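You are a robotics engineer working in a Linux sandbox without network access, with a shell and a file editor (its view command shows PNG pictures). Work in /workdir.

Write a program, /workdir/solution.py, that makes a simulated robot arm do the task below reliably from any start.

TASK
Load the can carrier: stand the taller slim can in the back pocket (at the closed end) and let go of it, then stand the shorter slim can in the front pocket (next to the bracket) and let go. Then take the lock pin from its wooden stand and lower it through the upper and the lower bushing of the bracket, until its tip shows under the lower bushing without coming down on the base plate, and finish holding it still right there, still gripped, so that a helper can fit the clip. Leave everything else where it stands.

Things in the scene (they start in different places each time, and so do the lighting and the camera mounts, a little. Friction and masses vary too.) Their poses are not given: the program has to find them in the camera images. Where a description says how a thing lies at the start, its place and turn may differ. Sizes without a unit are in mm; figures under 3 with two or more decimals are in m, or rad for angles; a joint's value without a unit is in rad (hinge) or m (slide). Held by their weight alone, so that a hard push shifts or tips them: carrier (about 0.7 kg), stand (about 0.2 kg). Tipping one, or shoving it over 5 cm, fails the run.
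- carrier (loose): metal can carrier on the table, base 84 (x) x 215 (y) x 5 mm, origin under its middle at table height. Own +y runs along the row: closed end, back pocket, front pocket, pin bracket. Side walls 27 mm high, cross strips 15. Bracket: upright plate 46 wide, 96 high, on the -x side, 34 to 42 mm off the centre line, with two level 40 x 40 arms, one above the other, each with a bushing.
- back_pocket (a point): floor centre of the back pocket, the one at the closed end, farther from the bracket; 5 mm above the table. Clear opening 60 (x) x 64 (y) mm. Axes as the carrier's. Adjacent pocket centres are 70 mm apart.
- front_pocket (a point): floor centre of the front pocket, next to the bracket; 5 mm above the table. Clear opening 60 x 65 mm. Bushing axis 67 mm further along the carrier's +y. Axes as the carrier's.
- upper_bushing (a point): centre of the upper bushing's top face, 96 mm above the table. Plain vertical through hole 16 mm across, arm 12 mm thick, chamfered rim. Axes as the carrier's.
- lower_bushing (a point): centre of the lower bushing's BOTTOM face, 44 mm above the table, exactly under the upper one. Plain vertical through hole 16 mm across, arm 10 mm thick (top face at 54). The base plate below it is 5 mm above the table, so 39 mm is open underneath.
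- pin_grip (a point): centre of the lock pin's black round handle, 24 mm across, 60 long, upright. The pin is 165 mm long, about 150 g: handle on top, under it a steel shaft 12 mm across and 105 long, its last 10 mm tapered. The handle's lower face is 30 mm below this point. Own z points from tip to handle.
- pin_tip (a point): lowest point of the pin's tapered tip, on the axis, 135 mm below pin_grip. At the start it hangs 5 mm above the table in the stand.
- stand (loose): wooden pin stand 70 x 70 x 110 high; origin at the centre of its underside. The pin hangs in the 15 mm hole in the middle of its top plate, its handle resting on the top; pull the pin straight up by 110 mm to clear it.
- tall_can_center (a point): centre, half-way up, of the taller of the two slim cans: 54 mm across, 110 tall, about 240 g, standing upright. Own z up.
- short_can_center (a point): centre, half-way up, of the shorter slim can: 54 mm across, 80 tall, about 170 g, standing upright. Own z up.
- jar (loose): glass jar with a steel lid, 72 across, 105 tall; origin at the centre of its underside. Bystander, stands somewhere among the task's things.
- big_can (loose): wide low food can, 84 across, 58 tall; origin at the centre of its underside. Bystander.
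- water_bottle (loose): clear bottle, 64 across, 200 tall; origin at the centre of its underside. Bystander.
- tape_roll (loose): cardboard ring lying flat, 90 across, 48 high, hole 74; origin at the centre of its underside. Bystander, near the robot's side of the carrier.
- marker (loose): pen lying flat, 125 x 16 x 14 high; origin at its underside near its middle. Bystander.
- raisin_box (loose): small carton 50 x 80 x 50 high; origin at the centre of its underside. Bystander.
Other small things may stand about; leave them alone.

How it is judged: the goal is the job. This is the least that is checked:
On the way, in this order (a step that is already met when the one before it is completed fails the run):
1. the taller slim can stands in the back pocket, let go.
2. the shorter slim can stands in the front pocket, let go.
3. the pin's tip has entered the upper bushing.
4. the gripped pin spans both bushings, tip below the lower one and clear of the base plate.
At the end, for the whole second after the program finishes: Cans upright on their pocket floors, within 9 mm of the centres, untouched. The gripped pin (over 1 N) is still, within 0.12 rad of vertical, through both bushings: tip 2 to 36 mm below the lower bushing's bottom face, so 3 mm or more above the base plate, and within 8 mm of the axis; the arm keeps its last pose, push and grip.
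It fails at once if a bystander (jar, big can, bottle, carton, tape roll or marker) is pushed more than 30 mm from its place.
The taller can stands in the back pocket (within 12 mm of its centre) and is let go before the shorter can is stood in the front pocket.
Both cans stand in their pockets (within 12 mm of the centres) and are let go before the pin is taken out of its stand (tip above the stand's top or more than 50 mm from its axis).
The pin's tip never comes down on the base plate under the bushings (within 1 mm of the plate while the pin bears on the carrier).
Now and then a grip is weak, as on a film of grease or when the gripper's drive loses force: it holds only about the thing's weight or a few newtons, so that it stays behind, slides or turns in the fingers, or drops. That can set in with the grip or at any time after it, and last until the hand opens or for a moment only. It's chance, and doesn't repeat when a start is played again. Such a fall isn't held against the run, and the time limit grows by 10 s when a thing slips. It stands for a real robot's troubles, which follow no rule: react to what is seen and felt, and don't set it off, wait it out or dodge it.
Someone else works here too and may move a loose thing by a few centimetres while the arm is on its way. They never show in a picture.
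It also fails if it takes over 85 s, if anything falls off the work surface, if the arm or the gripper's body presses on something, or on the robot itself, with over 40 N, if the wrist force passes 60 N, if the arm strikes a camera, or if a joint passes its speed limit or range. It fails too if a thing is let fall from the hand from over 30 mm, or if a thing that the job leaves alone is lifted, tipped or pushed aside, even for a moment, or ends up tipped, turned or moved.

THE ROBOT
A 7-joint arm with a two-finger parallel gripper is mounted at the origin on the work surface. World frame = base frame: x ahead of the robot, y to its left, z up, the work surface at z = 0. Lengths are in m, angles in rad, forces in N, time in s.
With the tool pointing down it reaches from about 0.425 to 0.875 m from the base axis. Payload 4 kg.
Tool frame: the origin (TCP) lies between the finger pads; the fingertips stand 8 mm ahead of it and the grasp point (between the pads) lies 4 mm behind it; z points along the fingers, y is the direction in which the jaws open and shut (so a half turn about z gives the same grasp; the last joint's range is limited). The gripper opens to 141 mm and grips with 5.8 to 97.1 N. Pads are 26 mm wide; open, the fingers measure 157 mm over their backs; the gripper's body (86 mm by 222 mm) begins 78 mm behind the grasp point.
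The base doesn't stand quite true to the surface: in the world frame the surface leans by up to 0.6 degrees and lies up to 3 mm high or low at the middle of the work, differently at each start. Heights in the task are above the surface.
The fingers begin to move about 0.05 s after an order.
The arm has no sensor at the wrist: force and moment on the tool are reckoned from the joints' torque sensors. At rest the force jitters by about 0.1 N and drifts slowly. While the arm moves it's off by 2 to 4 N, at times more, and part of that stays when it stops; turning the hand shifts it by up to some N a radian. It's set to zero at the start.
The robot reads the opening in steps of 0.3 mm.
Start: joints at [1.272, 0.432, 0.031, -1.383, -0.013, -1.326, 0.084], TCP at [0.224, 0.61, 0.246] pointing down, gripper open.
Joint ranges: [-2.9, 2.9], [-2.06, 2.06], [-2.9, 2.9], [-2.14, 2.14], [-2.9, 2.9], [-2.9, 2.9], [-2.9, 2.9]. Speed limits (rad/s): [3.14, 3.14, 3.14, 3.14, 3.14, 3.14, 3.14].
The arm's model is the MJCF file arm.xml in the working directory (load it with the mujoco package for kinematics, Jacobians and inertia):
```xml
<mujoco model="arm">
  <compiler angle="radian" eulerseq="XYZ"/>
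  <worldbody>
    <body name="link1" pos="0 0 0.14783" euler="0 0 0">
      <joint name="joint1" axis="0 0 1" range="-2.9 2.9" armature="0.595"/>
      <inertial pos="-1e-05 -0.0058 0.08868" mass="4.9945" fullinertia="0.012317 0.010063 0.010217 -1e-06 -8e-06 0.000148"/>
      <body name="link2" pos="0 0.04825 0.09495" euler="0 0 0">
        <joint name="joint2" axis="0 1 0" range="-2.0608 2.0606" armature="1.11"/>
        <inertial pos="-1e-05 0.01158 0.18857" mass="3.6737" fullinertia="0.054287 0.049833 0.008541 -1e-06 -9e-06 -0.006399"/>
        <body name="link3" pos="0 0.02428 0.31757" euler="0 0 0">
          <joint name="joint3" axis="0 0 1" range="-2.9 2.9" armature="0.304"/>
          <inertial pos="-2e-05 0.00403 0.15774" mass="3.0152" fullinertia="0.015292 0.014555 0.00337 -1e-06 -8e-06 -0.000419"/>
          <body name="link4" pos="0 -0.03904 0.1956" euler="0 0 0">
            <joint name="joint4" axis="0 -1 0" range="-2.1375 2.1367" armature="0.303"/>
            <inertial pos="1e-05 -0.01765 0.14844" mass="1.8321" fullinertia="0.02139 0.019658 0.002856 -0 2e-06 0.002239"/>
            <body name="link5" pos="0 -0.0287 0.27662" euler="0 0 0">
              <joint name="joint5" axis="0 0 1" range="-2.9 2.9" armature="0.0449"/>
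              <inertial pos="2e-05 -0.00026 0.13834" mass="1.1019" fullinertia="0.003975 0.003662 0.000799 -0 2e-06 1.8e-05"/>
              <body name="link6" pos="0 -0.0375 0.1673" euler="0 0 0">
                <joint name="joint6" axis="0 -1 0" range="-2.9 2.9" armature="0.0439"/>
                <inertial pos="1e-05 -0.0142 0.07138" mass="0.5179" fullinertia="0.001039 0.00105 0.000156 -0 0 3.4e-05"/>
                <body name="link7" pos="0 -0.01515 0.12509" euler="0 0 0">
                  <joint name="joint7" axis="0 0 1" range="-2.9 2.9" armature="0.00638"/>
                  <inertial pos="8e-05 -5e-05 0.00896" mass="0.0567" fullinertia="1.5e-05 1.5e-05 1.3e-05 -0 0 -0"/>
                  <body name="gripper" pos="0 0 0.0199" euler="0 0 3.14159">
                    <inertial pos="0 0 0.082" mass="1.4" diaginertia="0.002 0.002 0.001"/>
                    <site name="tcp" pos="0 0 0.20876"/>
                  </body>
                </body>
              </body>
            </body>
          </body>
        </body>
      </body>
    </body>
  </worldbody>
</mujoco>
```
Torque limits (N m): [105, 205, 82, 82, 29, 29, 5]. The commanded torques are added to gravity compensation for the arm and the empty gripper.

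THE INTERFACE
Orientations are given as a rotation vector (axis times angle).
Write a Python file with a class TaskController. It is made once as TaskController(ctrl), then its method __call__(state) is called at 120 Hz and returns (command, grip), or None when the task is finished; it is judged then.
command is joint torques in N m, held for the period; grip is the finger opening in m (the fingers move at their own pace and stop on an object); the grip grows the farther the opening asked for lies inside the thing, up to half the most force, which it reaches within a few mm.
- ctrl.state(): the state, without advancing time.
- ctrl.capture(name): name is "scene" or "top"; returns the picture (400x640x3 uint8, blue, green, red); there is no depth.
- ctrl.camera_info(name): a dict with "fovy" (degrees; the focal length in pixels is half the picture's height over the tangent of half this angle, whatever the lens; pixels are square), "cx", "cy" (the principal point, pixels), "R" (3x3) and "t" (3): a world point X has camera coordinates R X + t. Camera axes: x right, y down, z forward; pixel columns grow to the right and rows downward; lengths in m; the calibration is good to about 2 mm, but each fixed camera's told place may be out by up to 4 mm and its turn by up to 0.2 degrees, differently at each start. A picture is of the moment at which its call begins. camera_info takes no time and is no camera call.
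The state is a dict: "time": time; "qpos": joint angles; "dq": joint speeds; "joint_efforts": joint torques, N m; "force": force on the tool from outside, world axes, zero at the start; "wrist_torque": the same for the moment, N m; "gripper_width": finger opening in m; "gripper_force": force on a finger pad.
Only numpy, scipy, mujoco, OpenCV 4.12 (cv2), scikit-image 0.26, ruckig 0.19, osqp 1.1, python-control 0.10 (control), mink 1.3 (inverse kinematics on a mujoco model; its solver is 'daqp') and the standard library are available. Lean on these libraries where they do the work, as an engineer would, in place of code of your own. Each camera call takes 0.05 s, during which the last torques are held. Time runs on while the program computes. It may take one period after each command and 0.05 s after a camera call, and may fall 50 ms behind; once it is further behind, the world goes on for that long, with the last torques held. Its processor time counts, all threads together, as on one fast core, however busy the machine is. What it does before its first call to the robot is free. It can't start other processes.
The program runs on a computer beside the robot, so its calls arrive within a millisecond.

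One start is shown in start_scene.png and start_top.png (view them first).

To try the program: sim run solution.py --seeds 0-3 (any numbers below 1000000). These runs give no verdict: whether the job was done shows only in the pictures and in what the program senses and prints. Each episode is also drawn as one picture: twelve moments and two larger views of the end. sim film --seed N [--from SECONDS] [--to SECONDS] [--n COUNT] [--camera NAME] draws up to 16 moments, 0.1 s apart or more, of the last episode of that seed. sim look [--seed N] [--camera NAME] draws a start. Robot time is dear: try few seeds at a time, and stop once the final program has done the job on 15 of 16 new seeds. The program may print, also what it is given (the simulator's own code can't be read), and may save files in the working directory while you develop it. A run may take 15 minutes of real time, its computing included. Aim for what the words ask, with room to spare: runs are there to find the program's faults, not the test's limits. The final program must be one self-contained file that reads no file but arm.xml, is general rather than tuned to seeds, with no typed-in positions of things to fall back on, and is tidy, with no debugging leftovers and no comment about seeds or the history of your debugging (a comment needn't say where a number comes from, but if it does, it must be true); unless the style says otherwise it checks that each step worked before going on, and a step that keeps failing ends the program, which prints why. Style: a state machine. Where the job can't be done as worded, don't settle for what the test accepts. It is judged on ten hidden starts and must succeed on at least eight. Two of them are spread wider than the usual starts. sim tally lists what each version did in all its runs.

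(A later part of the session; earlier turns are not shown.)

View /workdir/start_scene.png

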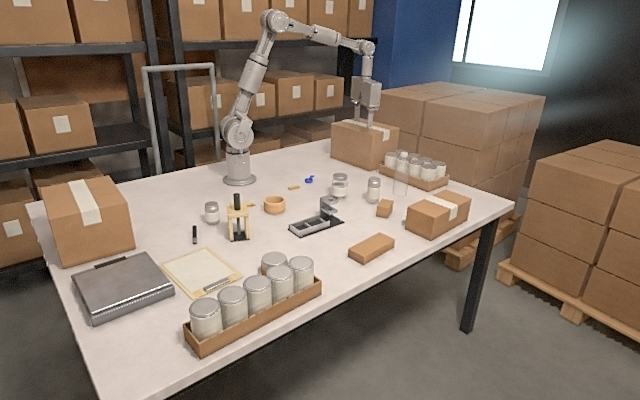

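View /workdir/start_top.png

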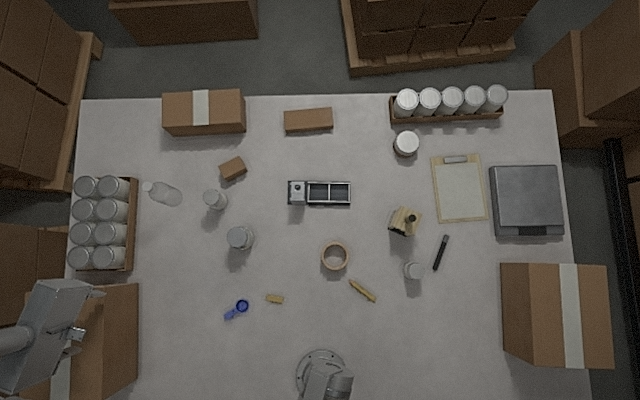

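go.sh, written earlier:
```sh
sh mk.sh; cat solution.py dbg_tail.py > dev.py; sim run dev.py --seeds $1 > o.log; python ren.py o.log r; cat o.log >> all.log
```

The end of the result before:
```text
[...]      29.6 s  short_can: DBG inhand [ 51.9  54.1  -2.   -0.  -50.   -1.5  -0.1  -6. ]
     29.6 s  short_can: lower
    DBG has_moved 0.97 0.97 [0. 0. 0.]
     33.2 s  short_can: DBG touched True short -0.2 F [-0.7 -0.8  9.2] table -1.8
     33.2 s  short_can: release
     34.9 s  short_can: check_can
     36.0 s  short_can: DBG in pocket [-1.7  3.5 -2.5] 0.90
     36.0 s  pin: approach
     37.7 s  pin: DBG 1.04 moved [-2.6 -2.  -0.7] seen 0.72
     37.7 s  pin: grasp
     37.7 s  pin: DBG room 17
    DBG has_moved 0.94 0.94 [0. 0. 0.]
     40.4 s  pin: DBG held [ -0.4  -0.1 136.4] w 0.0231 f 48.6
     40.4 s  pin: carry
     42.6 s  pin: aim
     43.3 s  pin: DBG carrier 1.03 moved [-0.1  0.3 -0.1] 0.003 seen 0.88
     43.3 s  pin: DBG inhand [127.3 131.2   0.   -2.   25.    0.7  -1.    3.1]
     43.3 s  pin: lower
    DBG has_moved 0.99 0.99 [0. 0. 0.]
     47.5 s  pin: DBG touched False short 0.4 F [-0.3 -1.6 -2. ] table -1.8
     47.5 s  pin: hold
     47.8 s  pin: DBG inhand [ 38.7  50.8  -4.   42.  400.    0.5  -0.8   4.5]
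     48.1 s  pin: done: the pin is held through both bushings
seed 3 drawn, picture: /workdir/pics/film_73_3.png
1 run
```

View /workdir/pics/film_73_3.png

```bash
cd /workdir; sh go.sh 4-15; grep -vE ': (carry|aim|lower|grasp|release|check_can|approach|calibrate|hold)$|TAG|printed|drawn' o.log | sed 's/forces smoothed.*limit)//; s/DBG //; s/^ *//'
```

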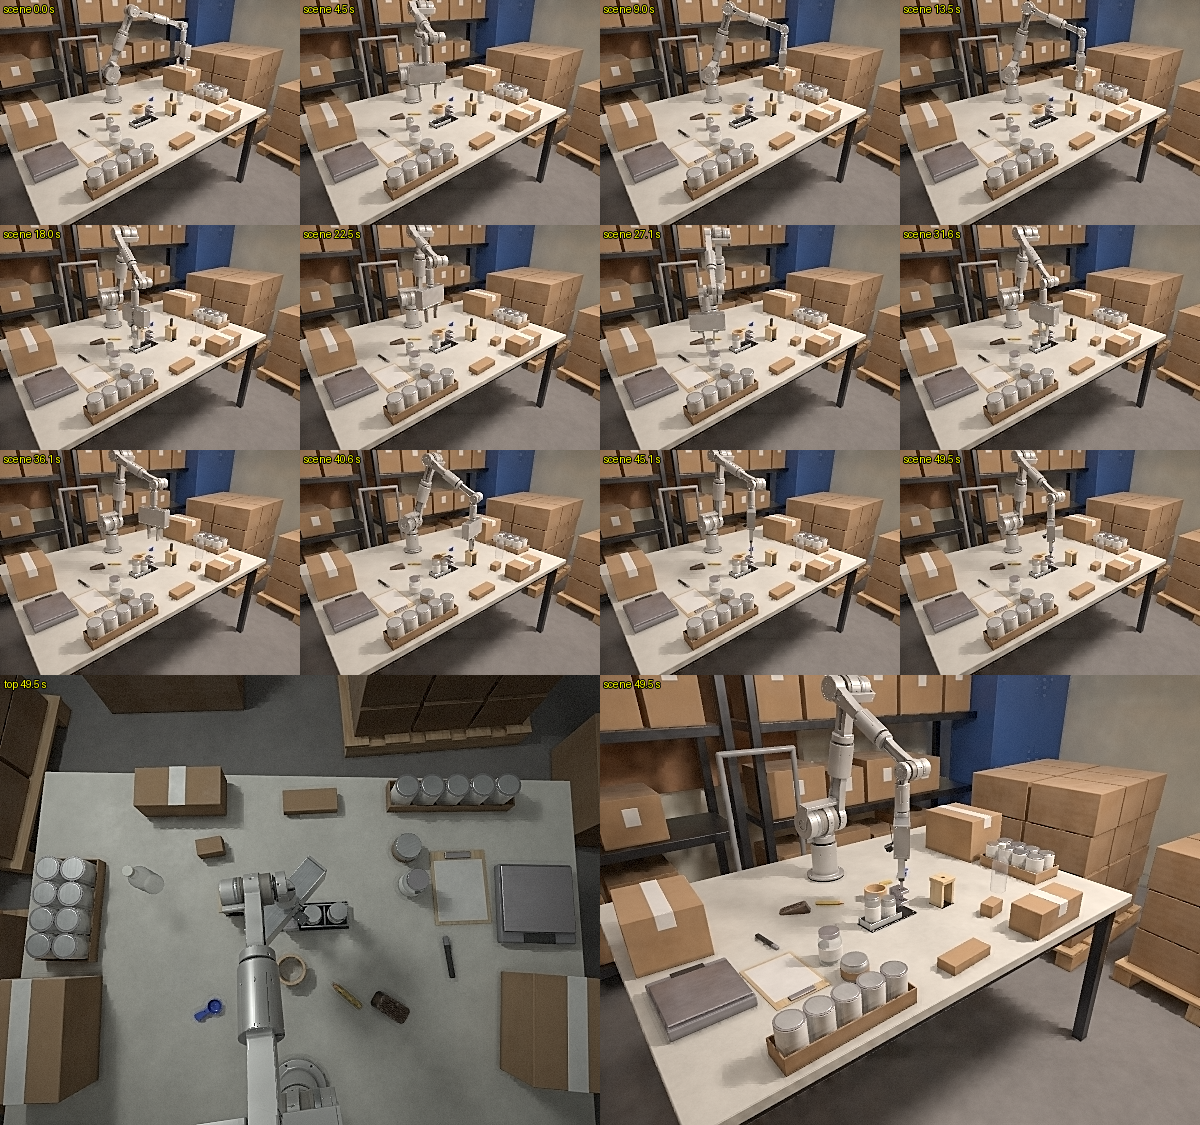

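```text
seed 4: ran (52.7 s, 2.84 s of it while the program computed)
peaks (: {'wrist_N': 15.47, 'joint_speed': 0.72}
9.6 s  tall_can: 0.83 moved [ 2.5 -1.4  1.2] seen 0.55
9.6 s  tall_can: room 41
has_moved 0.94 0.94 [0. 0. 0.]
13.1 s  tall_can: held [-0.1  0.5 78.3] w 0.0530 f 48.6
16.2 s  tall_can: carrier 1.00 moved [0.1 0.2 0.2] 0.002 seen 0.83
16.2 s  tall_can: inhand [70.9 92.  -4.  -0.   0.  -3.4 -0.3 -8.4]
has_moved 0.94 0.94 [0. 0. 0.]
20.1 s  tall_can: touched True short -1.1 F [ 1.7  2.  10.5] table 4.1
23.1 s  tall_can: in pocket [ 2.5 -0.1 -1.7] 0.81
25.4 s  short_can: 0.84 moved [-0.1  0.  -0.2] seen 0.52
25.4 s  short_can: room 50
has_moved 0.81 0.81 [0. 0. 0.]
28.3 s  short_can: held [-0.5 -0.6 60.3] w 0.0530 f 48.6
32.1 s  short_can: carrier 0.97 moved [-0.3 -0.4 -0. ] -0.004 seen 0.87
32.1 s  short_can: inhand [ 90.2 101.2   4.   -2.  -25.    3.2  -1.8   2.5]
has_moved 0.88 0.88 [0. 0. 0.]
35.7 s  short_can: touched True short -3.0 F [ 5.2  5.7 13.6] table 4.1
38.5 s  short_can: in pocket [ 2.7 -1.8 -1.5] 0.62
40.8 s  pin: 1.14 moved [-0.1  0.1 -0.4] seen 0.72
40.8 s  pin: room 18
has_moved 0.96 0.96 [0. 0. 0.]
43.7 s  pin: held [ -0.2   1.5 136.3] w 0.0231 f 48.5
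46.3 s  pin: carrier 0.97 moved [-0.1  0.  -0. ] 0.002 seen 0.86
46.3 s  pin: inhand [105.5 110.8   2.    2.  -25.    0.9   0.1  -2.3]
has_moved 0.96 0.96 [0. 0. 0.]
50.7 s  pin: touched False short 0.3 F [ 2.   5.2 -0.9] table 4.1
50.9 s  pin: inhand [ 31.7  67.4   0.   46.  375.    0.6   0.3   3.2]
51.2 s  pin: done: the pin is held through both bushings
seed 5: ran (52.19 s, 2.71 s of it while the program computed)
peaks (: {'wrist_N': 11.97, 'joint_speed': 0.77}
8.9 s  tall_can: 1.08 moved [-0.1  0.2 -0.1] seen 0.91
8.9 s  tall_can: room 50
has_moved 1.11 1.11 [0. 0. 0.]
11.3 s  tall_can: held [-0.4 -0.6 78.6] w 0.0530 f 48.5
15.2 s  tall_can: carrier 1.06 moved [ 0.  -0.1  0. ] 0.002 seen 0.80
15.2 s  tall_can: inhand [119.9 130.    0.   -4.   25.    0.5  -2.7   0.4]
has_moved 1.1 1.1 [0. 0. 0.]
18.8 s  tall_can: touched True short -4.0 F [-0.1 -1.1 10.4] table -0.4
21.9 s  tall_can: in pocket [ 1.2 -0.6 -2. ] 1.10
23.6 s  short_can: 1.07 moved [ 2.2 -2.   1.3] seen 0.00
23.6 s  short_can: room 29
has_moved 1.16 1.16 [0. 0. 0.]
26.6 s  short_can: held [-0.8 -0.  60.3] w 0.0527 f 48.5
29.6 s  short_can: carrier 1.02 moved [-0.  -0.1  0.1] -0.004 seen 0.89
29.6 s  short_can: inhand [65.3 76.1 -4.   2.   0.  -2.7  0.2 -8.5]
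has_moved 0.94 0.94 [0. 0. 0.]
33.2 s  short_can: touched True short 0.8 F [ 5.  -5.1  9. ] table -0.4
36.1 s  short_can: in pocket [ 1.3  3.2 -1.1] 0.96
38.2 s  pin: 1.15 moved [ 0.1 -0.3  0.1] seen 0.72
38.2 s  pin: room 18
has_moved 0.99 0.99 [0. 0. 0.]
42.1 s  pin: held [  0.3   0.1 135.9] w 0.0231 f 48.5
45.8 s  pin: carrier 1.03 moved [ 0.1  0.4 -0. ] -0.000 seen 0.82
45.8 s  pin: inhand [96.9 96.9  0.  -0.   0.  -0.4  0.8 -0.7]
has_moved 0.97 0.97 [0. 0. 0.]
50.2 s  pin: touched False short 0.4 F [ 2.4 -1.8  0.2] table -0.4
50.5 s  pin: inhand [50.2 52.6 -2.  38.  25.  -0.3  0.3 -6.2]
50.8 s  pin: done: the pin is held through both bushings
seed 6: ran (49.69 s, 2.77 s of it while the program computed)
peaks (: {'wrist_N': 7.05, 'joint_speed': 0.71}
9.0 s  tall_can: 1.13 moved [ 4.1 -3.1  1.8] seen 0.97
9.0 s  tall_can: room 50
has_moved 1.18 1.18 [0. 0. 0.]
11.9 s  tall_can: held [-0.4  0.6 78.3] w 0.0530 f 48.5
15.0 s  tall_can: carrier 0.99 moved [-0.1 -0.6  0.2] 0.001 seen 0.92
15.0 s  tall_can: inhand [87.8 88.8 -2.  -4.   0.  -2.  -1.5  2. ]
has_moved 1.07 1.07 [0. 0. 0.]
19.4 s  tall_can: touched True short -1.0 F [-2.  -5.8  7.2] table 3.1
22.3 s  tall_can: in pocket [ 1.3  1.5 -1.3] 1.05
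24.2 s  short_can: 0.79 moved [0.1 0.4 0.3] seen 1.00
24.2 s  short_can: room 29
has_moved 0.69 0.69 [ 0. -0.  0.]
26.6 s  short_can: held [-0.3  0.2 60.5] w 0.0530 f 48.6
29.8 s  short_can: carrier 1.00 moved [ 0.   0.4 -0.3] -0.003 seen 0.88
29.8 s  short_can: inhand [ 56.3  59.7   0.   -2.  -75.    0.6  -1.5  -3.2]
has_moved 0.92 0.92 [0. 0. 0.]
33.4 s  short_can: touched True short -1.1 F [-2.4  0.6  8.4] table 3.1
36.5 s  short_can: in pocket [ 0.   0.1 -0.1] 0.73
38.1 s  pin: 1.05 moved [ 1.  -0.5  0.2] seen 0.69
38.1 s  pin: room 18
has_moved 1.11 1.11 [0. 0. 0.]
40.3 s  pin: held [ -0.5   0.  136.4] w 0.0231 f 48.5
43.4 s  pin: carrier 0.98 moved [-0.2  0.2 -0.2] 0.004 seen 0.84
43.4 s  pin: inhand [ 99.9 103.4  -2.   -2.   25.    0.5  -1.2   2.9]
has_moved 0.99 0.99 [0. 0. 0.]
47.7 s  pin: touched False short 0.5 F [ 0.8 -2.4  1.2] table 3.1
48.0 s  pin: inhand [53.  58.4  0.  -4.   0.   0.1 -1.8 -0.2]
48.3 s  pin: done: the pin is held through both bushings
seed 7: ran (49.38 s, 2.75 s of it while the program computed)
peaks (: {'wrist_N': 12.7, 'joint_speed': 0.72}
8.4 s  tall_can: 0.81 moved [-0.6  0.6 -0. ] seen 1.00
8.4 s  tall_can: room 50
has_moved 0.82 0.82 [0. 0. 0.]
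11.3 s  tall_can: held [-0.4 -0.  78.4] w 0.0530 f 48.5
14.4 s  tall_can: carrier 0.92 moved [-0.1 -0.7  0.2] -0.002 seen 0.91
14.4 s  tall_can: inhand [100.6 100.6   2.   -0.    0.    1.1   0.    3.6]
has_moved 1.04 1.04 [0. 0. 0.]
18.0 s  tall_can: touched True short 0.5 F [-4.6 -2.7  8.4] table 2.8
21.0 s  tall_can: in pocket [ 1.3 -2.6 -1.6] 0.95
23.0 s  short_can: 0.92 moved [ 1.6 -1.3  0.6] seen 1.00
23.0 s  short_can: room 50
has_moved 0.82 0.82 [-0.  0.  0.]
25.6 s  short_can: held [-0.4 -0.6 60.3] w 0.0530 f 48.5
28.9 s  short_can: carrier 0.97 moved [-0.1  0.4  0.1] -0.001 seen 0.82
28.9 s  short_can: inhand [94.9 96.6 -2.  -2.  25.  -0.7 -0.2  3.5]
has_moved 0.93 0.93 [0. 0. 0.]
33.2 s  short_can: touched True short -1.1 F [-1.   0.8 12. ] table 2.8
35.7 s  short_can: in pocket [ 2.3 -2.1 -1.7] 0.87
37.6 s  pin: 0.99 moved [-0.1  3.   0.3] seen 0.66
37.6 s  pin: room 18
has_moved 1.02 1.02 [0. 0. 0.]
39.9 s  pin: held [ -0.7  -0.7 136.4] w 0.0231 f 48.5
42.8 s  pin: carrier 0.96 moved [0.2 0.9 0.1] 0.002 seen 0.82
42.8 s  pin: inhand [114.  116.4  -2.   -4.   25.    0.5  -1.5  -0.1]
has_moved 0.97 0.97 [0. 0. 0.]
47.4 s  pin: touched False short 0.4 F [-0.4 -1.2  1.4] table 2.8
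47.6 s  pin: inhand [ 39.8  65.7  -6.   42.  400.    0.2  -0.6  -0.4]
47.9 s  pin: done: the pin is held through both bushings
seed 8: ran (54.76 s, 2.7 s of it while the program computed)
peaks (: {'wrist_N': 12.34, 'joint_speed': 0.68}; upsets: ['tall_can was moved 16 mm at 10.6 s']
9.7 s  tall_can: 0.91 moved [ 0.9 -0.4  0.2] seen 1.00
9.7 s  tall_can: room 47
has_moved 0.22 0.86 [0. 0. 0.]
11.4 s  tall_can: moved while the hand came down
13.1 s  tall_can: 0.92 moved [10.6 14.2 -0.5] seen 0.98
13.1 s  tall_can: room 50
has_moved 0.83 0.83 [-0.  0.  0.]
15.9 s  tall_can: held [-0.4  0.1 78.3] w 0.0534 f 48.5
18.9 s  tall_can: carrier 1.03 moved [0.5 0.2 0.3] 0.009 seen 0.57
18.9 s  tall_can: inhand [ 71.2  75.4   2.   -2.  -50.    0.4  -1.8 -10.1]
has_moved 1.05 1.05 [0. 0. 0.]
22.6 s  tall_can: touched True short -1.7 F [ 4.   1.2 12.3] table 0.5
26.0 s  tall_can: in pocket [ 2.3 -0.9 -1.2] 0.82
28.6 s  short_can: 0.77 moved [-5.6  2.6 -0.2] seen 0.00
28.6 s  short_can: room 38
has_moved 0.67 0.67 [ 0. -0.  0.]
31.6 s  short_can: held [-0.5 -0.1 60.3] w 0.0530 f 48.6
35.0 s  short_can: carrier 0.98 moved [0.2 0.6 0. ] -0.003 seen 0.89
35.0 s  short_can: inhand [58.1 74.8  4.  -0.  75.   2.6 -0.1  5.4]
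has_moved 0.94 0.94 [0. 0. 0.]
38.8 s  short_can: touched True short -0.6 F [ 2.4 11.7 11.3] table 0.5
42.0 s  short_can: in pocket [-0.9 -3.8  0.3] 0.56
43.8 s  pin: 1.10 moved [ 0.6 -0.   0. ] seen 0.70
43.8 s  pin: room 18
has_moved 1.13 1.13 [0. 0. 0.]
46.0 s  pin: held [ -0.3  -0.  136.4] w 0.0231 f 48.5
48.5 s  pin: carrier 0.99 moved [-0.4  1.  -0.2] 0.003 seen 0.84
48.5 s  pin: inhand [ 90.   93.6   2.    2.  -25.    0.4  -0.3  -1.2]
has_moved 0.98 0.98 [0. 0. 0.]
52.7 s  pin: touched False short 0.4 F [-1.1  3.6  0.9] table 0.5
53.0 s  pin: inhand [39.  39.  -2.  -0.   0.  -0.6 -0.4 -4.7]
53.3 s  pin: done: the pin is held through both bushings
seed 9: ran (54.55 s, 2.59 s of it while the program computed)
peaks (: {'wrist_N': 10.48, 'joint_speed': 0.67}; upsets: ['tall_can was moved 22 mm at 10.5 s']
10.1 s  tall_can: 0.98 moved [ 0.3 -0.2  0.4] seen 0.92
10.1 s  tall_can: room 25
has_moved 0.18 1.01 [-0. -0.  0.]
11.0 s  tall_can: moved while the hand came down
12.2 s  tall_can: 0.92 moved [-19.4 -10.8   0.5] seen 1.00
12.2 s  tall_can: room 30
has_moved 0.99 0.99 [0. 0. 0.]
15.5 s  tall_can: held [-0.3 -0.1 78.3] w 0.0530 f 48.6
19.2 s  tall_can: carrier 0.96 moved [-0.   0.  -0.1] 0.002 seen 0.67
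19.2 s  tall_can: inhand [ 93.6 103.2  -6.   -2.   75.   -0.6   0.5  -1.7]
has_moved 1.11 1.11 [0. 0. 0.]
22.8 s  tall_can: touched True short 1.4 F [-0.6 -0.2  3.2] table -0.4
25.6 s  tall_can: in pocket [ 1.1 -0.2 -1. ] 0.91
28.1 s  short_can: 1.25 moved [ 0.5 -0.8  0.3] seen 0.00
28.1 s  short_can: room 50
has_moved 1.25 1.25 [0. 0. 0.]
31.0 s  short_can: held [-0.4  0.1 60.3] w 0.0530 f 48.5
33.9 s  short_can: carrier 1.00 moved [-0.  -0.  -0.1] -0.005 seen 0.89
33.9 s  short_can: inhand [118.4 118.4  -2.   -0.    0.   -1.   -0.9  -1.3]
has_moved 1.02 1.02 [0. 0. 0.]
37.5 s  short_can: touched True short -1.3 F [-5.6 -0.5  8.7] table -0.4
40.5 s  short_can: in pocket [ 1.2  2.1 -0.2] 0.88
42.4 s  pin: 1.10 moved [ 0.  -0.1 -0.1] seen 0.75
42.4 s  pin: room 18
has_moved 0.95 0.95 [0. 0. 0.]
45.0 s  pin: held [ -0.5   0.2 136.3] w 0.0231 f 48.6
48.3 s  pin: carrier 1.04 moved [-0.2  0.3 -0.1] 0.002 seen 0.82
48.3 s  pin: inhand [120.  120.    0.   -2.    0.    0.4  -1.3  -2.2]
has_moved 1.05 1.05 [0. 0. 0.]
52.5 s  pin: touched False short 0.4 F [-0.6 -1.4 -2.7] table -0.4
52.8 s  pin: inhand [ 75.1  76.1   2.   -0.  -25.    0.3  -0.9  -2.6]
53.1 s  pin: done: the pin is held through both bushings
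seed 10: ran (51.25 s, 2.73 s of it while the program computed)
peaks (: {'wrist_N': 11.7, 'joint_speed': 0.77}
9.1 s  tall_can: 0.85 moved [ 0.3 -0.3 -0.1] seen 0.95
9.1 s  tall_can: room 50
has_moved 0.89 0.89 [0. 0. 0.]
11.5 s  tall_can: held [-0.5 -0.4 78.4] w 0.0534 f 48.5
15.4 s  tall_can: carrier 0.89 moved [0.  0.1 0.1] -0.000 seen 0.80
15.4 s  tall_can: inhand [ 97.8 112.1   0.   -6.  -25.   -0.5  -1.6  -5.2]
has_moved 0.91 0.91 [0. 0. 0.]
19.0 s  tall_can: touched True short -3.1 F [-3.3  0.1 10. ] table 0.9
22.1 s  tall_can: in pocket [ 0.6 -0.1 -1.3] 0.99
24.2 s  short_can: 1.01 moved [ 0.1 -0.1  0.1] seen 1.00
24.2 s  short_can: room 25
has_moved 0.78 0.78 [0. 0. 0.]
27.8 s  short_can: held [-0.1 -0.1 60.2] w 0.0527 f 48.6
30.9 s  short_can: carrier 0.82 moved [ 0.  -0.1 -0.8] -0.002 seen 0.90
30.9 s  short_can: inhand [107.5 109.6   2.   -2.  -25.    1.   -1.7  -0.1]
has_moved 0.72 0.72 [0. 0. 0.]
34.7 s  short_can: touched True short -0.1 F [-1.9 -0.9 11.3] table 0.9
37.3 s  short_can: in pocket [-0.   0.6 -0.5] 0.90
39.9 s  pin: 0.91 moved [ 0.   0.1 -0. ] seen 0.70
39.9 s  pin: room 18
has_moved 0.92 0.92 [0. 0. 0.]
42.1 s  pin: held [ -0.4  -0.3 136.4] w 0.0231 f 48.5
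45.0 s  pin: carrier 0.85 moved [-0.1  0.2 -0.4] 0.001 seen 0.84
45.0 s  pin: inhand [113.8 118.1  -2.   -6.    0.   -0.7  -0.7  -4.6]
has_moved 0.86 0.86 [0. 0. 0.]
49.2 s  pin: touched False short 0.4 F [-1.8  0.3  1.3] table 0.9
49.5 s  pin: inhand [ 65.8  72.    2.   -2.  -50.   -0.3  -0.9  -6.7]
49.8 s  pin: done: the pin is held through both bushings
seed 11: ran (54.09 s, 2.77 s of it while the program computed)
peaks (: {'wrist_N': 19.09, 'joint_speed': 0.88}
9.4 s  tall_can: 0.87 moved [-0.5  0.2  0.4] seen 1.00
9.4 s  tall_can: room 42
has_moved 0.87 0.87 [0. 0. 0.]
12.0 s  tall_can: held [-0.3 -0.1 78.4] w 0.0530 f 48.5
15.8 s  tall_can: carrier 1.01 moved [-0.1  0.1  0.5] -0.001 seen 1.00
15.8 s  tall_can: inhand [84.5 88.7  0.  -2.  25.   0.2 -0.9  2.3]
has_moved 0.88 0.88 [0. 0. 0.]
19.5 s  tall_can: touched True short -0.9 F [ 0.2  0.8 14.2] table -1.8
22.3 s  tall_can: in pocket [-2.9  2.3 -0.5] 0.73
24.0 s  short_can: 1.13 moved [-0.7  0.3 -0.7] seen 0.00
24.0 s  short_can: room 50
has_moved 0.91 0.91 [-0.  0.  0.]
27.6 s  short_can: held [-0.1 -0.2 60.2] w 0.0527 f 48.5
31.3 s  short_can: carrier 0.95 moved [-0.1 -0.3 -0.3] -0.001 seen 0.91
31.3 s  short_can: inhand [68.4 75.   4.  -2.   0.   2.6 -1.  10.1]
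has_moved 0.84 0.84 [0. 0. 0.]
34.8 s  short_can: touched True short -2.0 F [ 0.6  3.7 12.3] table -1.8
37.6 s  short_can: in pocket [-1.8 -5.2 -0.3] 0.70
39.8 s  pin: 1.10 moved [ 0.7 -0.3  0. ] seen 0.00
39.8 s  pin: room 18
has_moved 1.05 1.05 [-0.  0.  0.]
44.0 s  pin: held [  0.1  -0.2 136. ] w 0.0231 f 48.5
47.8 s  pin: carrier 0.95 moved [-0.1  0.1 -0.1] 0.003 seen 0.87
47.8 s  pin: inhand [140.  140.    0.   -0.    0.    0.1  -1.3  -1.9]
has_moved 0.94 0.94 [0. 0. 0.]
52.1 s  pin: touched False short 0.3 F [-1.6 -0.2 -0. ] table -1.8
52.3 s  pin: inhand [ 38.6  59.3   4.   46.  325.    0.5  -1.1   9.8]
52.6 s  pin: done: the pin is held through both bushings
seed 12: stopped at 84.43 s: the program stopped with an error, or used up its computing time (84.43 s, 4.67 s of it while the program computed)
peaks (: {'wrist_N': 16.88, 'joint_speed': 1.04}
Traceback (most recent call last):
File "/workdir/dev.py", line 1139, in __call__
if r is None or (s.arm.resting and st['time']>s.last+20): s.last=st['time']; s.dump()
~~~~~~^^
File "/workdir/dev.py", line 1135, in dump
_pk.dump(dict(log=s.L,looks=s.looks,info={n:s.ctrl.camera_info(n) for n in ('top','scene')},err={n:c.error for n,c in s.eyes.cameras.items()},th=s.eyes.table_height),open('data/r_%s.pkl'%s.tag,'wb'))
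~~~~~~~~^^^^^^^^^^^^^^^^^^^^^^^^^^^^^^^^^^^^^^^^^^^^^^^^^^^^^^^^^^^^^^^^^^^^^^^^^^^^^^^^^^^^^^^^^^^^^^^^^^^^^^^^^^^^^^^^^^^^^^^^^^^^^^^^^^^^^^^^^^^^^^^^^^^^^^^^^^^^^^^^^^^^^^^^^^^^^^^^^^^^^^^^^^^^^^^
OSError: [Errno 27] File too large
9.9 s  tall_can: 1.13 moved [-0.1  0.   0.1] seen 1.00
9.9 s  tall_can: room 29
has_moved 1.05 1.05 [0. 0. 0.]
12.8 s  tall_can: held [-0.4  0.5 78.5] w 0.0530 f 48.5
15.7 s  tall_can: carrier 1.04 moved [ 0.  -0.   0.1] -0.001 seen 0.94
15.7 s  tall_can: inhand [76.8 79.5  0.  -4.  25.   0.1 -0.1  3.1]
has_moved 0.88 0.88 [0. 0. 0.]
19.5 s  tall_can: touched True short -1.6 F [1.8 2.1 5.1] table 1.7
22.3 s  tall_can: in pocket [-0.6  0.2 -0.3] 0.90
24.6 s  short_can: 1.10 moved [ 1.5 -0.1  0.5] seen 0.95
24.6 s  short_can: room 50
has_moved 0.98 0.98 [0. 0. 0.]
28.1 s  short_can: held [ 0.5 -0.2 59.8] w 0.0527 f 48.5
31.6 s  short_can: carrier 1.01 moved [-0.1 -0.2 -0.1] -0.000 seen 0.84
31.6 s  short_can: inhand [75.4 79.  -4.   6.  25.  -1.5  1.   0.1]
has_moved 0.94 0.94 [0. 0. 0.]
34.8 s  short_can: touched True short 6.2 F [ 2.5  0.6 10.1] table 1.7
34.8 s  short_can: stopped above its seat
37.4 s  short_can: carrier 1.01 moved [-0. -0. -0.] 0.000 seen 0.88
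37.4 s  short_can: inhand [74.8 86.9 -2.   6.  25.  -0.6  1.3  3. ]
has_moved 0.98 0.98 [0. 0. 0.]
40.6 s  short_can: touched True short 6.2 F [-0.5  0.1 13. ] table 1.7
40.6 s  short_can: stopped above its seat
43.3 s  short_can: carrier 1.01 moved [ 0.   0.1 -0. ] -0.000 seen 0.88
43.3 s  short_can: inhand [72.9 85.3 -2.   6.   0.  -0.5  1.   3. ]
has_moved 0.94 0.94 [0. 0. 0.]
46.6 s  short_can: touched True short 6.2 F [-2.9  0.9 11. ] table 1.7
46.6 s  short_can: stopped above its seat
49.1 s  short_can: carrier 1.02 moved [ 0.1  0.  -0.1] 0.001 seen 0.87
49.1 s  short_can: inhand [72.1 84.3 -2.   6.   0.  -0.7  1.1  3.3]
has_moved 0.96 0.96 [0. 0. 0.]
52.4 s  short_can: touched True short 6.2 F [-0.3  1.3 13.3] table 1.7
52.4 s  short_can: stopped above its seat
55.7 s  short_can: carrier 1.03 moved [-0.   0.  -0.1] 0.000 seen 0.92
55.7 s  short_can: inhand [74.9 87.5 -2.   6.  25.  -0.5  1.9  3. ]
has_moved 0.96 0.96 [0. 0. 0.]
58.9 s  short_can: touched True short 6.3 F [-0.9  2.8 11.7] table 1.7
58.9 s  short_can: stopped above its seat
61.5 s  short_can: carrier 1.03 moved [ 0. -0.  0.] -0.001 seen 0.84
61.5 s  short_can: inhand [70.8 82.4 -2.   6.  25.  -0.5  2.1  2.2]
has_moved 0.97 0.97 [0. 0. 0.]
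65.0 s  short_can: touched True short 6.2 F [-1.5  1.7 15.4] table 1.7
65.0 s  short_can: stopped above its seat
68.2 s  short_can: carrier 1.03 moved [-0.  0. -0.] 0.001 seen 0.92
68.2 s  short_can: inhand [73.7 85.8 -2.   8.   0.  -0.3  1.7  4.1]
has_moved 0.98 0.98 [0. 0. 0.]
70.8 s  short_can: touched True short 26.9 F [-0.7  1.3  8.6] table 1.7
70.8 s  short_can: stopped above its seat
73.8 s  short_can: carrier 1.03 moved [ 0. -0. -0.] 0.001 seen 0.84
73.8 s  short_can: inhand [80.4 91.6 -2.   6.  25.  -0.5  1.7  4.9]
has_moved 0.98 0.98 [0. 0. 0.]
77.1 s  short_can: touched True short 6.3 F [0.1 2.1 8.5] table 1.7
77.1 s  short_can: stopped above its seat
79.7 s  short_can: carrier 1.02 moved [-0.1 -0.   0.1] -0.001 seen 0.86
79.7 s  short_can: inhand [80.2 85.2  0.   4.   0.  -0.1  1.7  4. ]
has_moved 0.95 0.95 [0. 0. 0.]
82.2 s  short_can: touched True short 27.0 F [ 0.6 -0.9  9.1] table 1.7
82.2 s  short_can: stopped above its seat
seed 13: ran (50.28 s, 2.7 s of it while the program computed)
peaks (: {'wrist_N': 12.89, 'joint_speed': 0.71}; upsets: ['tall_can was moved 32 mm at 4.7 s']
9.5 s  tall_can: 1.00 moved [-17.8 -26.3  -0. ] seen 1.00
9.5 s  tall_can: room 47
has_moved 0.97 0.97 [0. 0. 0.]
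12.7 s  tall_can: held [-0.3 -0.3 78.3] w 0.0530 f 48.5
15.6 s  tall_can: carrier 0.90 moved [ 0.2 -0.9  0.3] -0.005 seen 0.40
15.6 s  tall_can: inhand [ 90.2 102.6   0.   -4.  -50.   -1.4  -0.8 -10.9]
has_moved 1.07 1.07 [0. 0. 0.]
19.2 s  tall_can: touched True short -2.6 F [ 7.1  1.2 11.7] table 0.5
22.1 s  tall_can: in pocket [ 1.7  2.5 -2.7] 1.01
24.1 s  short_can: 0.91 moved [-1.4  1.5 -0.4] seen 0.92
24.1 s  short_can: room 37
has_moved 0.74 0.74 [0. 0. 0.]
26.5 s  short_can: held [-0.3 -0.4 60.5] w 0.0527 f 48.5
30.1 s  short_can: carrier 1.04 moved [-0.2  1.1 -0.6] 0.006 seen 0.65
30.1 s  short_can: inhand [ 87.2  89.1   2.   -0.  -25.    1.1  -0.2   1.7]
has_moved 0.85 0.85 [0. 0. 0.]
33.7 s  short_can: touched True short 1.2 F [ 0.7  0.2 11.2] table 0.5
36.8 s  short_can: in pocket [ 2.1  1.6 -1.6] 0.87
38.3 s  pin: 0.93 moved [ 0.1 -0.1  0.1] seen 0.70
38.3 s  pin: room 18
has_moved 0.94 0.94 [0. 0. 0.]
40.5 s  pin: held [ -0.7  -0.6 136.5] w 0.0231 f 48.5
44.0 s  pin: carrier 0.99 moved [-0.2 -0.1 -0.2] -0.002 seen 0.82
44.0 s  pin: inhand [ 99.2 102.6   0.   -6.    0.    0.3  -0.9   1.2]
has_moved 0.94 0.94 [0. 0. 0.]
48.3 s  pin: touched False short 0.4 F [2.9 1.9 1.1] table 0.5
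48.5 s  pin: inhand [ 45.3  57.   -6.   40.  325.    0.3  -1.4   1.6]
48.8 s  pin: done: the pin is held through both bushings
seed 14: ran (53.17 s, 2.65 s of it while the program computed)
peaks (: {'wrist_N': 6.89, 'joint_speed': 0.74}
9.4 s  tall_can: 1.08 moved [0.1 0.1 0.1] seen 0.91
9.4 s  tall_can: room 50
has_moved 0.97 0.97 [0. 0. 0.]
11.8 s  tall_can: held [-0.3 -0.  78.3] w 0.0530 f 48.5
15.3 s  tall_can: carrier 0.97 moved [0.2 0.2 0.3] 0.003 seen 0.87
15.3 s  tall_can: inhand [ 76.8  86.6   2.    4.  -50.    0.    0.5  -4. ]
has_moved 1.0 1.0 [0. 0. 0.]
18.8 s  tall_can: touched True short -0.4 F [0.6 0.8 7.8] table 2.3
21.9 s  tall_can: in pocket [ 1.9 -0.4 -1.2] 1.09
24.2 s  short_can: 1.04 moved [-0.1  0.2  0.1] seen 0.88
24.2 s  short_can: room 50
has_moved 0.91 0.91 [-0.  0.  0.]
27.8 s  short_can: held [ 0.4  0.1 59.6] w 0.0527 f 48.5
31.0 s  short_can: carrier 1.00 moved [-0.6  0.4 -0.5] -0.007 seen 0.51
31.0 s  short_can: inhand [75.9 77.5  2.   2.  25.   0.4  0.7  0.5]
has_moved 1.01 1.01 [0. 0. 0.]
35.0 s  short_can: touched True short 0.4 F [1.  0.9 5.7] table 2.3
37.7 s  short_can: in pocket [ 1.2 -0.2  0.2] 0.90
40.4 s  pin: 0.95 moved [-0.1  0.2 -0.1] seen 0.72
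40.4 s  pin: room 18
has_moved 1.01 1.05 [ 0. -0.  0.]
43.9 s  pin: held [ -0.1   0.1 136.2] w 0.0231 f 48.5
46.9 s  pin: carrier 1.01 moved [-0.1  0.5  0. ] -0.000 seen 0.78
46.9 s  pin: inhand [130.5 130.5   2.   -2.    0.    0.7  -0.7   6.6]
has_moved 0.99 0.99 [0. 0. 0.]
51.1 s  pin: touched False short 0.4 F [ 0.8  0.3 -2.1] table 2.3
51.4 s  pin: inhand [47.2 47.2  0.  -0.   0.  -0.1 -0.1 -3. ]
51.7 s  pin: done: the pin is held through both bushings
seed 15: ran (48.86 s, 2.77 s of it while the program computed)
peaks (: {'wrist_N': 14.71, 'joint_speed': 0.61}
8.6 s  tall_can: 1.05 moved [ 0.3 -0.2  0.2] seen 0.95
8.6 s  tall_can: room 43
has_moved 0.78 0.78 [0. 0. 0.]
11.6 s  tall_can: held [-0.5 -0.1 78.4] w 0.0530 f 48.5
14.7 s  tall_can: carrier 0.89 moved [-0.   0.1 -0. ] 0.001 seen 1.00
14.7 s  tall_can: inhand [ 89.1  92.4   0.   -2.  -25.   -1.1   0.2  -3. ]
has_moved 0.96 0.96 [0. 0. 0.]
18.4 s  tall_can: touched True short -0.7 F [-2.4 -3.4 13.4] table -2.2
21.3 s  tall_can: in pocket [-0.3  0.9 -1.4] 1.01
23.3 s  short_can: 0.88 moved [-0.4  0.7 -0. ] seen 0.98
23.3 s  short_can: room 50
has_moved 0.78 0.8 [ 0. -0.  0.]
25.6 s  short_can: held [-0.4 -0.5 60.5] w 0.0527 f 48.5
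28.8 s  short_can: carrier 0.85 moved [-0.2  0.  -0.1] -0.004 seen 0.92
28.8 s  short_can: inhand [103.1 109.1   0.   -2.  -25.    0.4  -1.3  -4.9]
has_moved 0.77 0.77 [0. 0. 0.]
32.6 s  short_can: touched True short -0.6 F [-0.8  2.7 15.1] table -2.2
35.2 s  short_can: in pocket [4.3 0.5 0.4] 0.96
36.9 s  pin: 1.15 moved [0.9 0.1 0.3] seen 0.70
36.9 s  pin: room 18
has_moved 1.28 1.28 [0. 0. 0.]
39.1 s  pin: held [ -0.5  -0.4 136.4] w 0.0231 f 48.5
42.6 s  pin: carrier 0.83 moved [-0.1 -0.2  0.5] 0.000 seen 0.86
42.6 s  pin: inhand [120.1 123.3  -2.   -2.   25.    0.2  -1.5   6.5]
has_moved 0.78 0.78 [0. 0. 0.]
46.8 s  pin: touched False short 0.4 F [-0.4  0.2  1.1] table -2.2
47.1 s  pin: inhand [ 34.7  63.    4.   42.  325.    0.7  -0.8   8.3]
47.4 s  pin: done: the pin is held through both bushings
12 run
```

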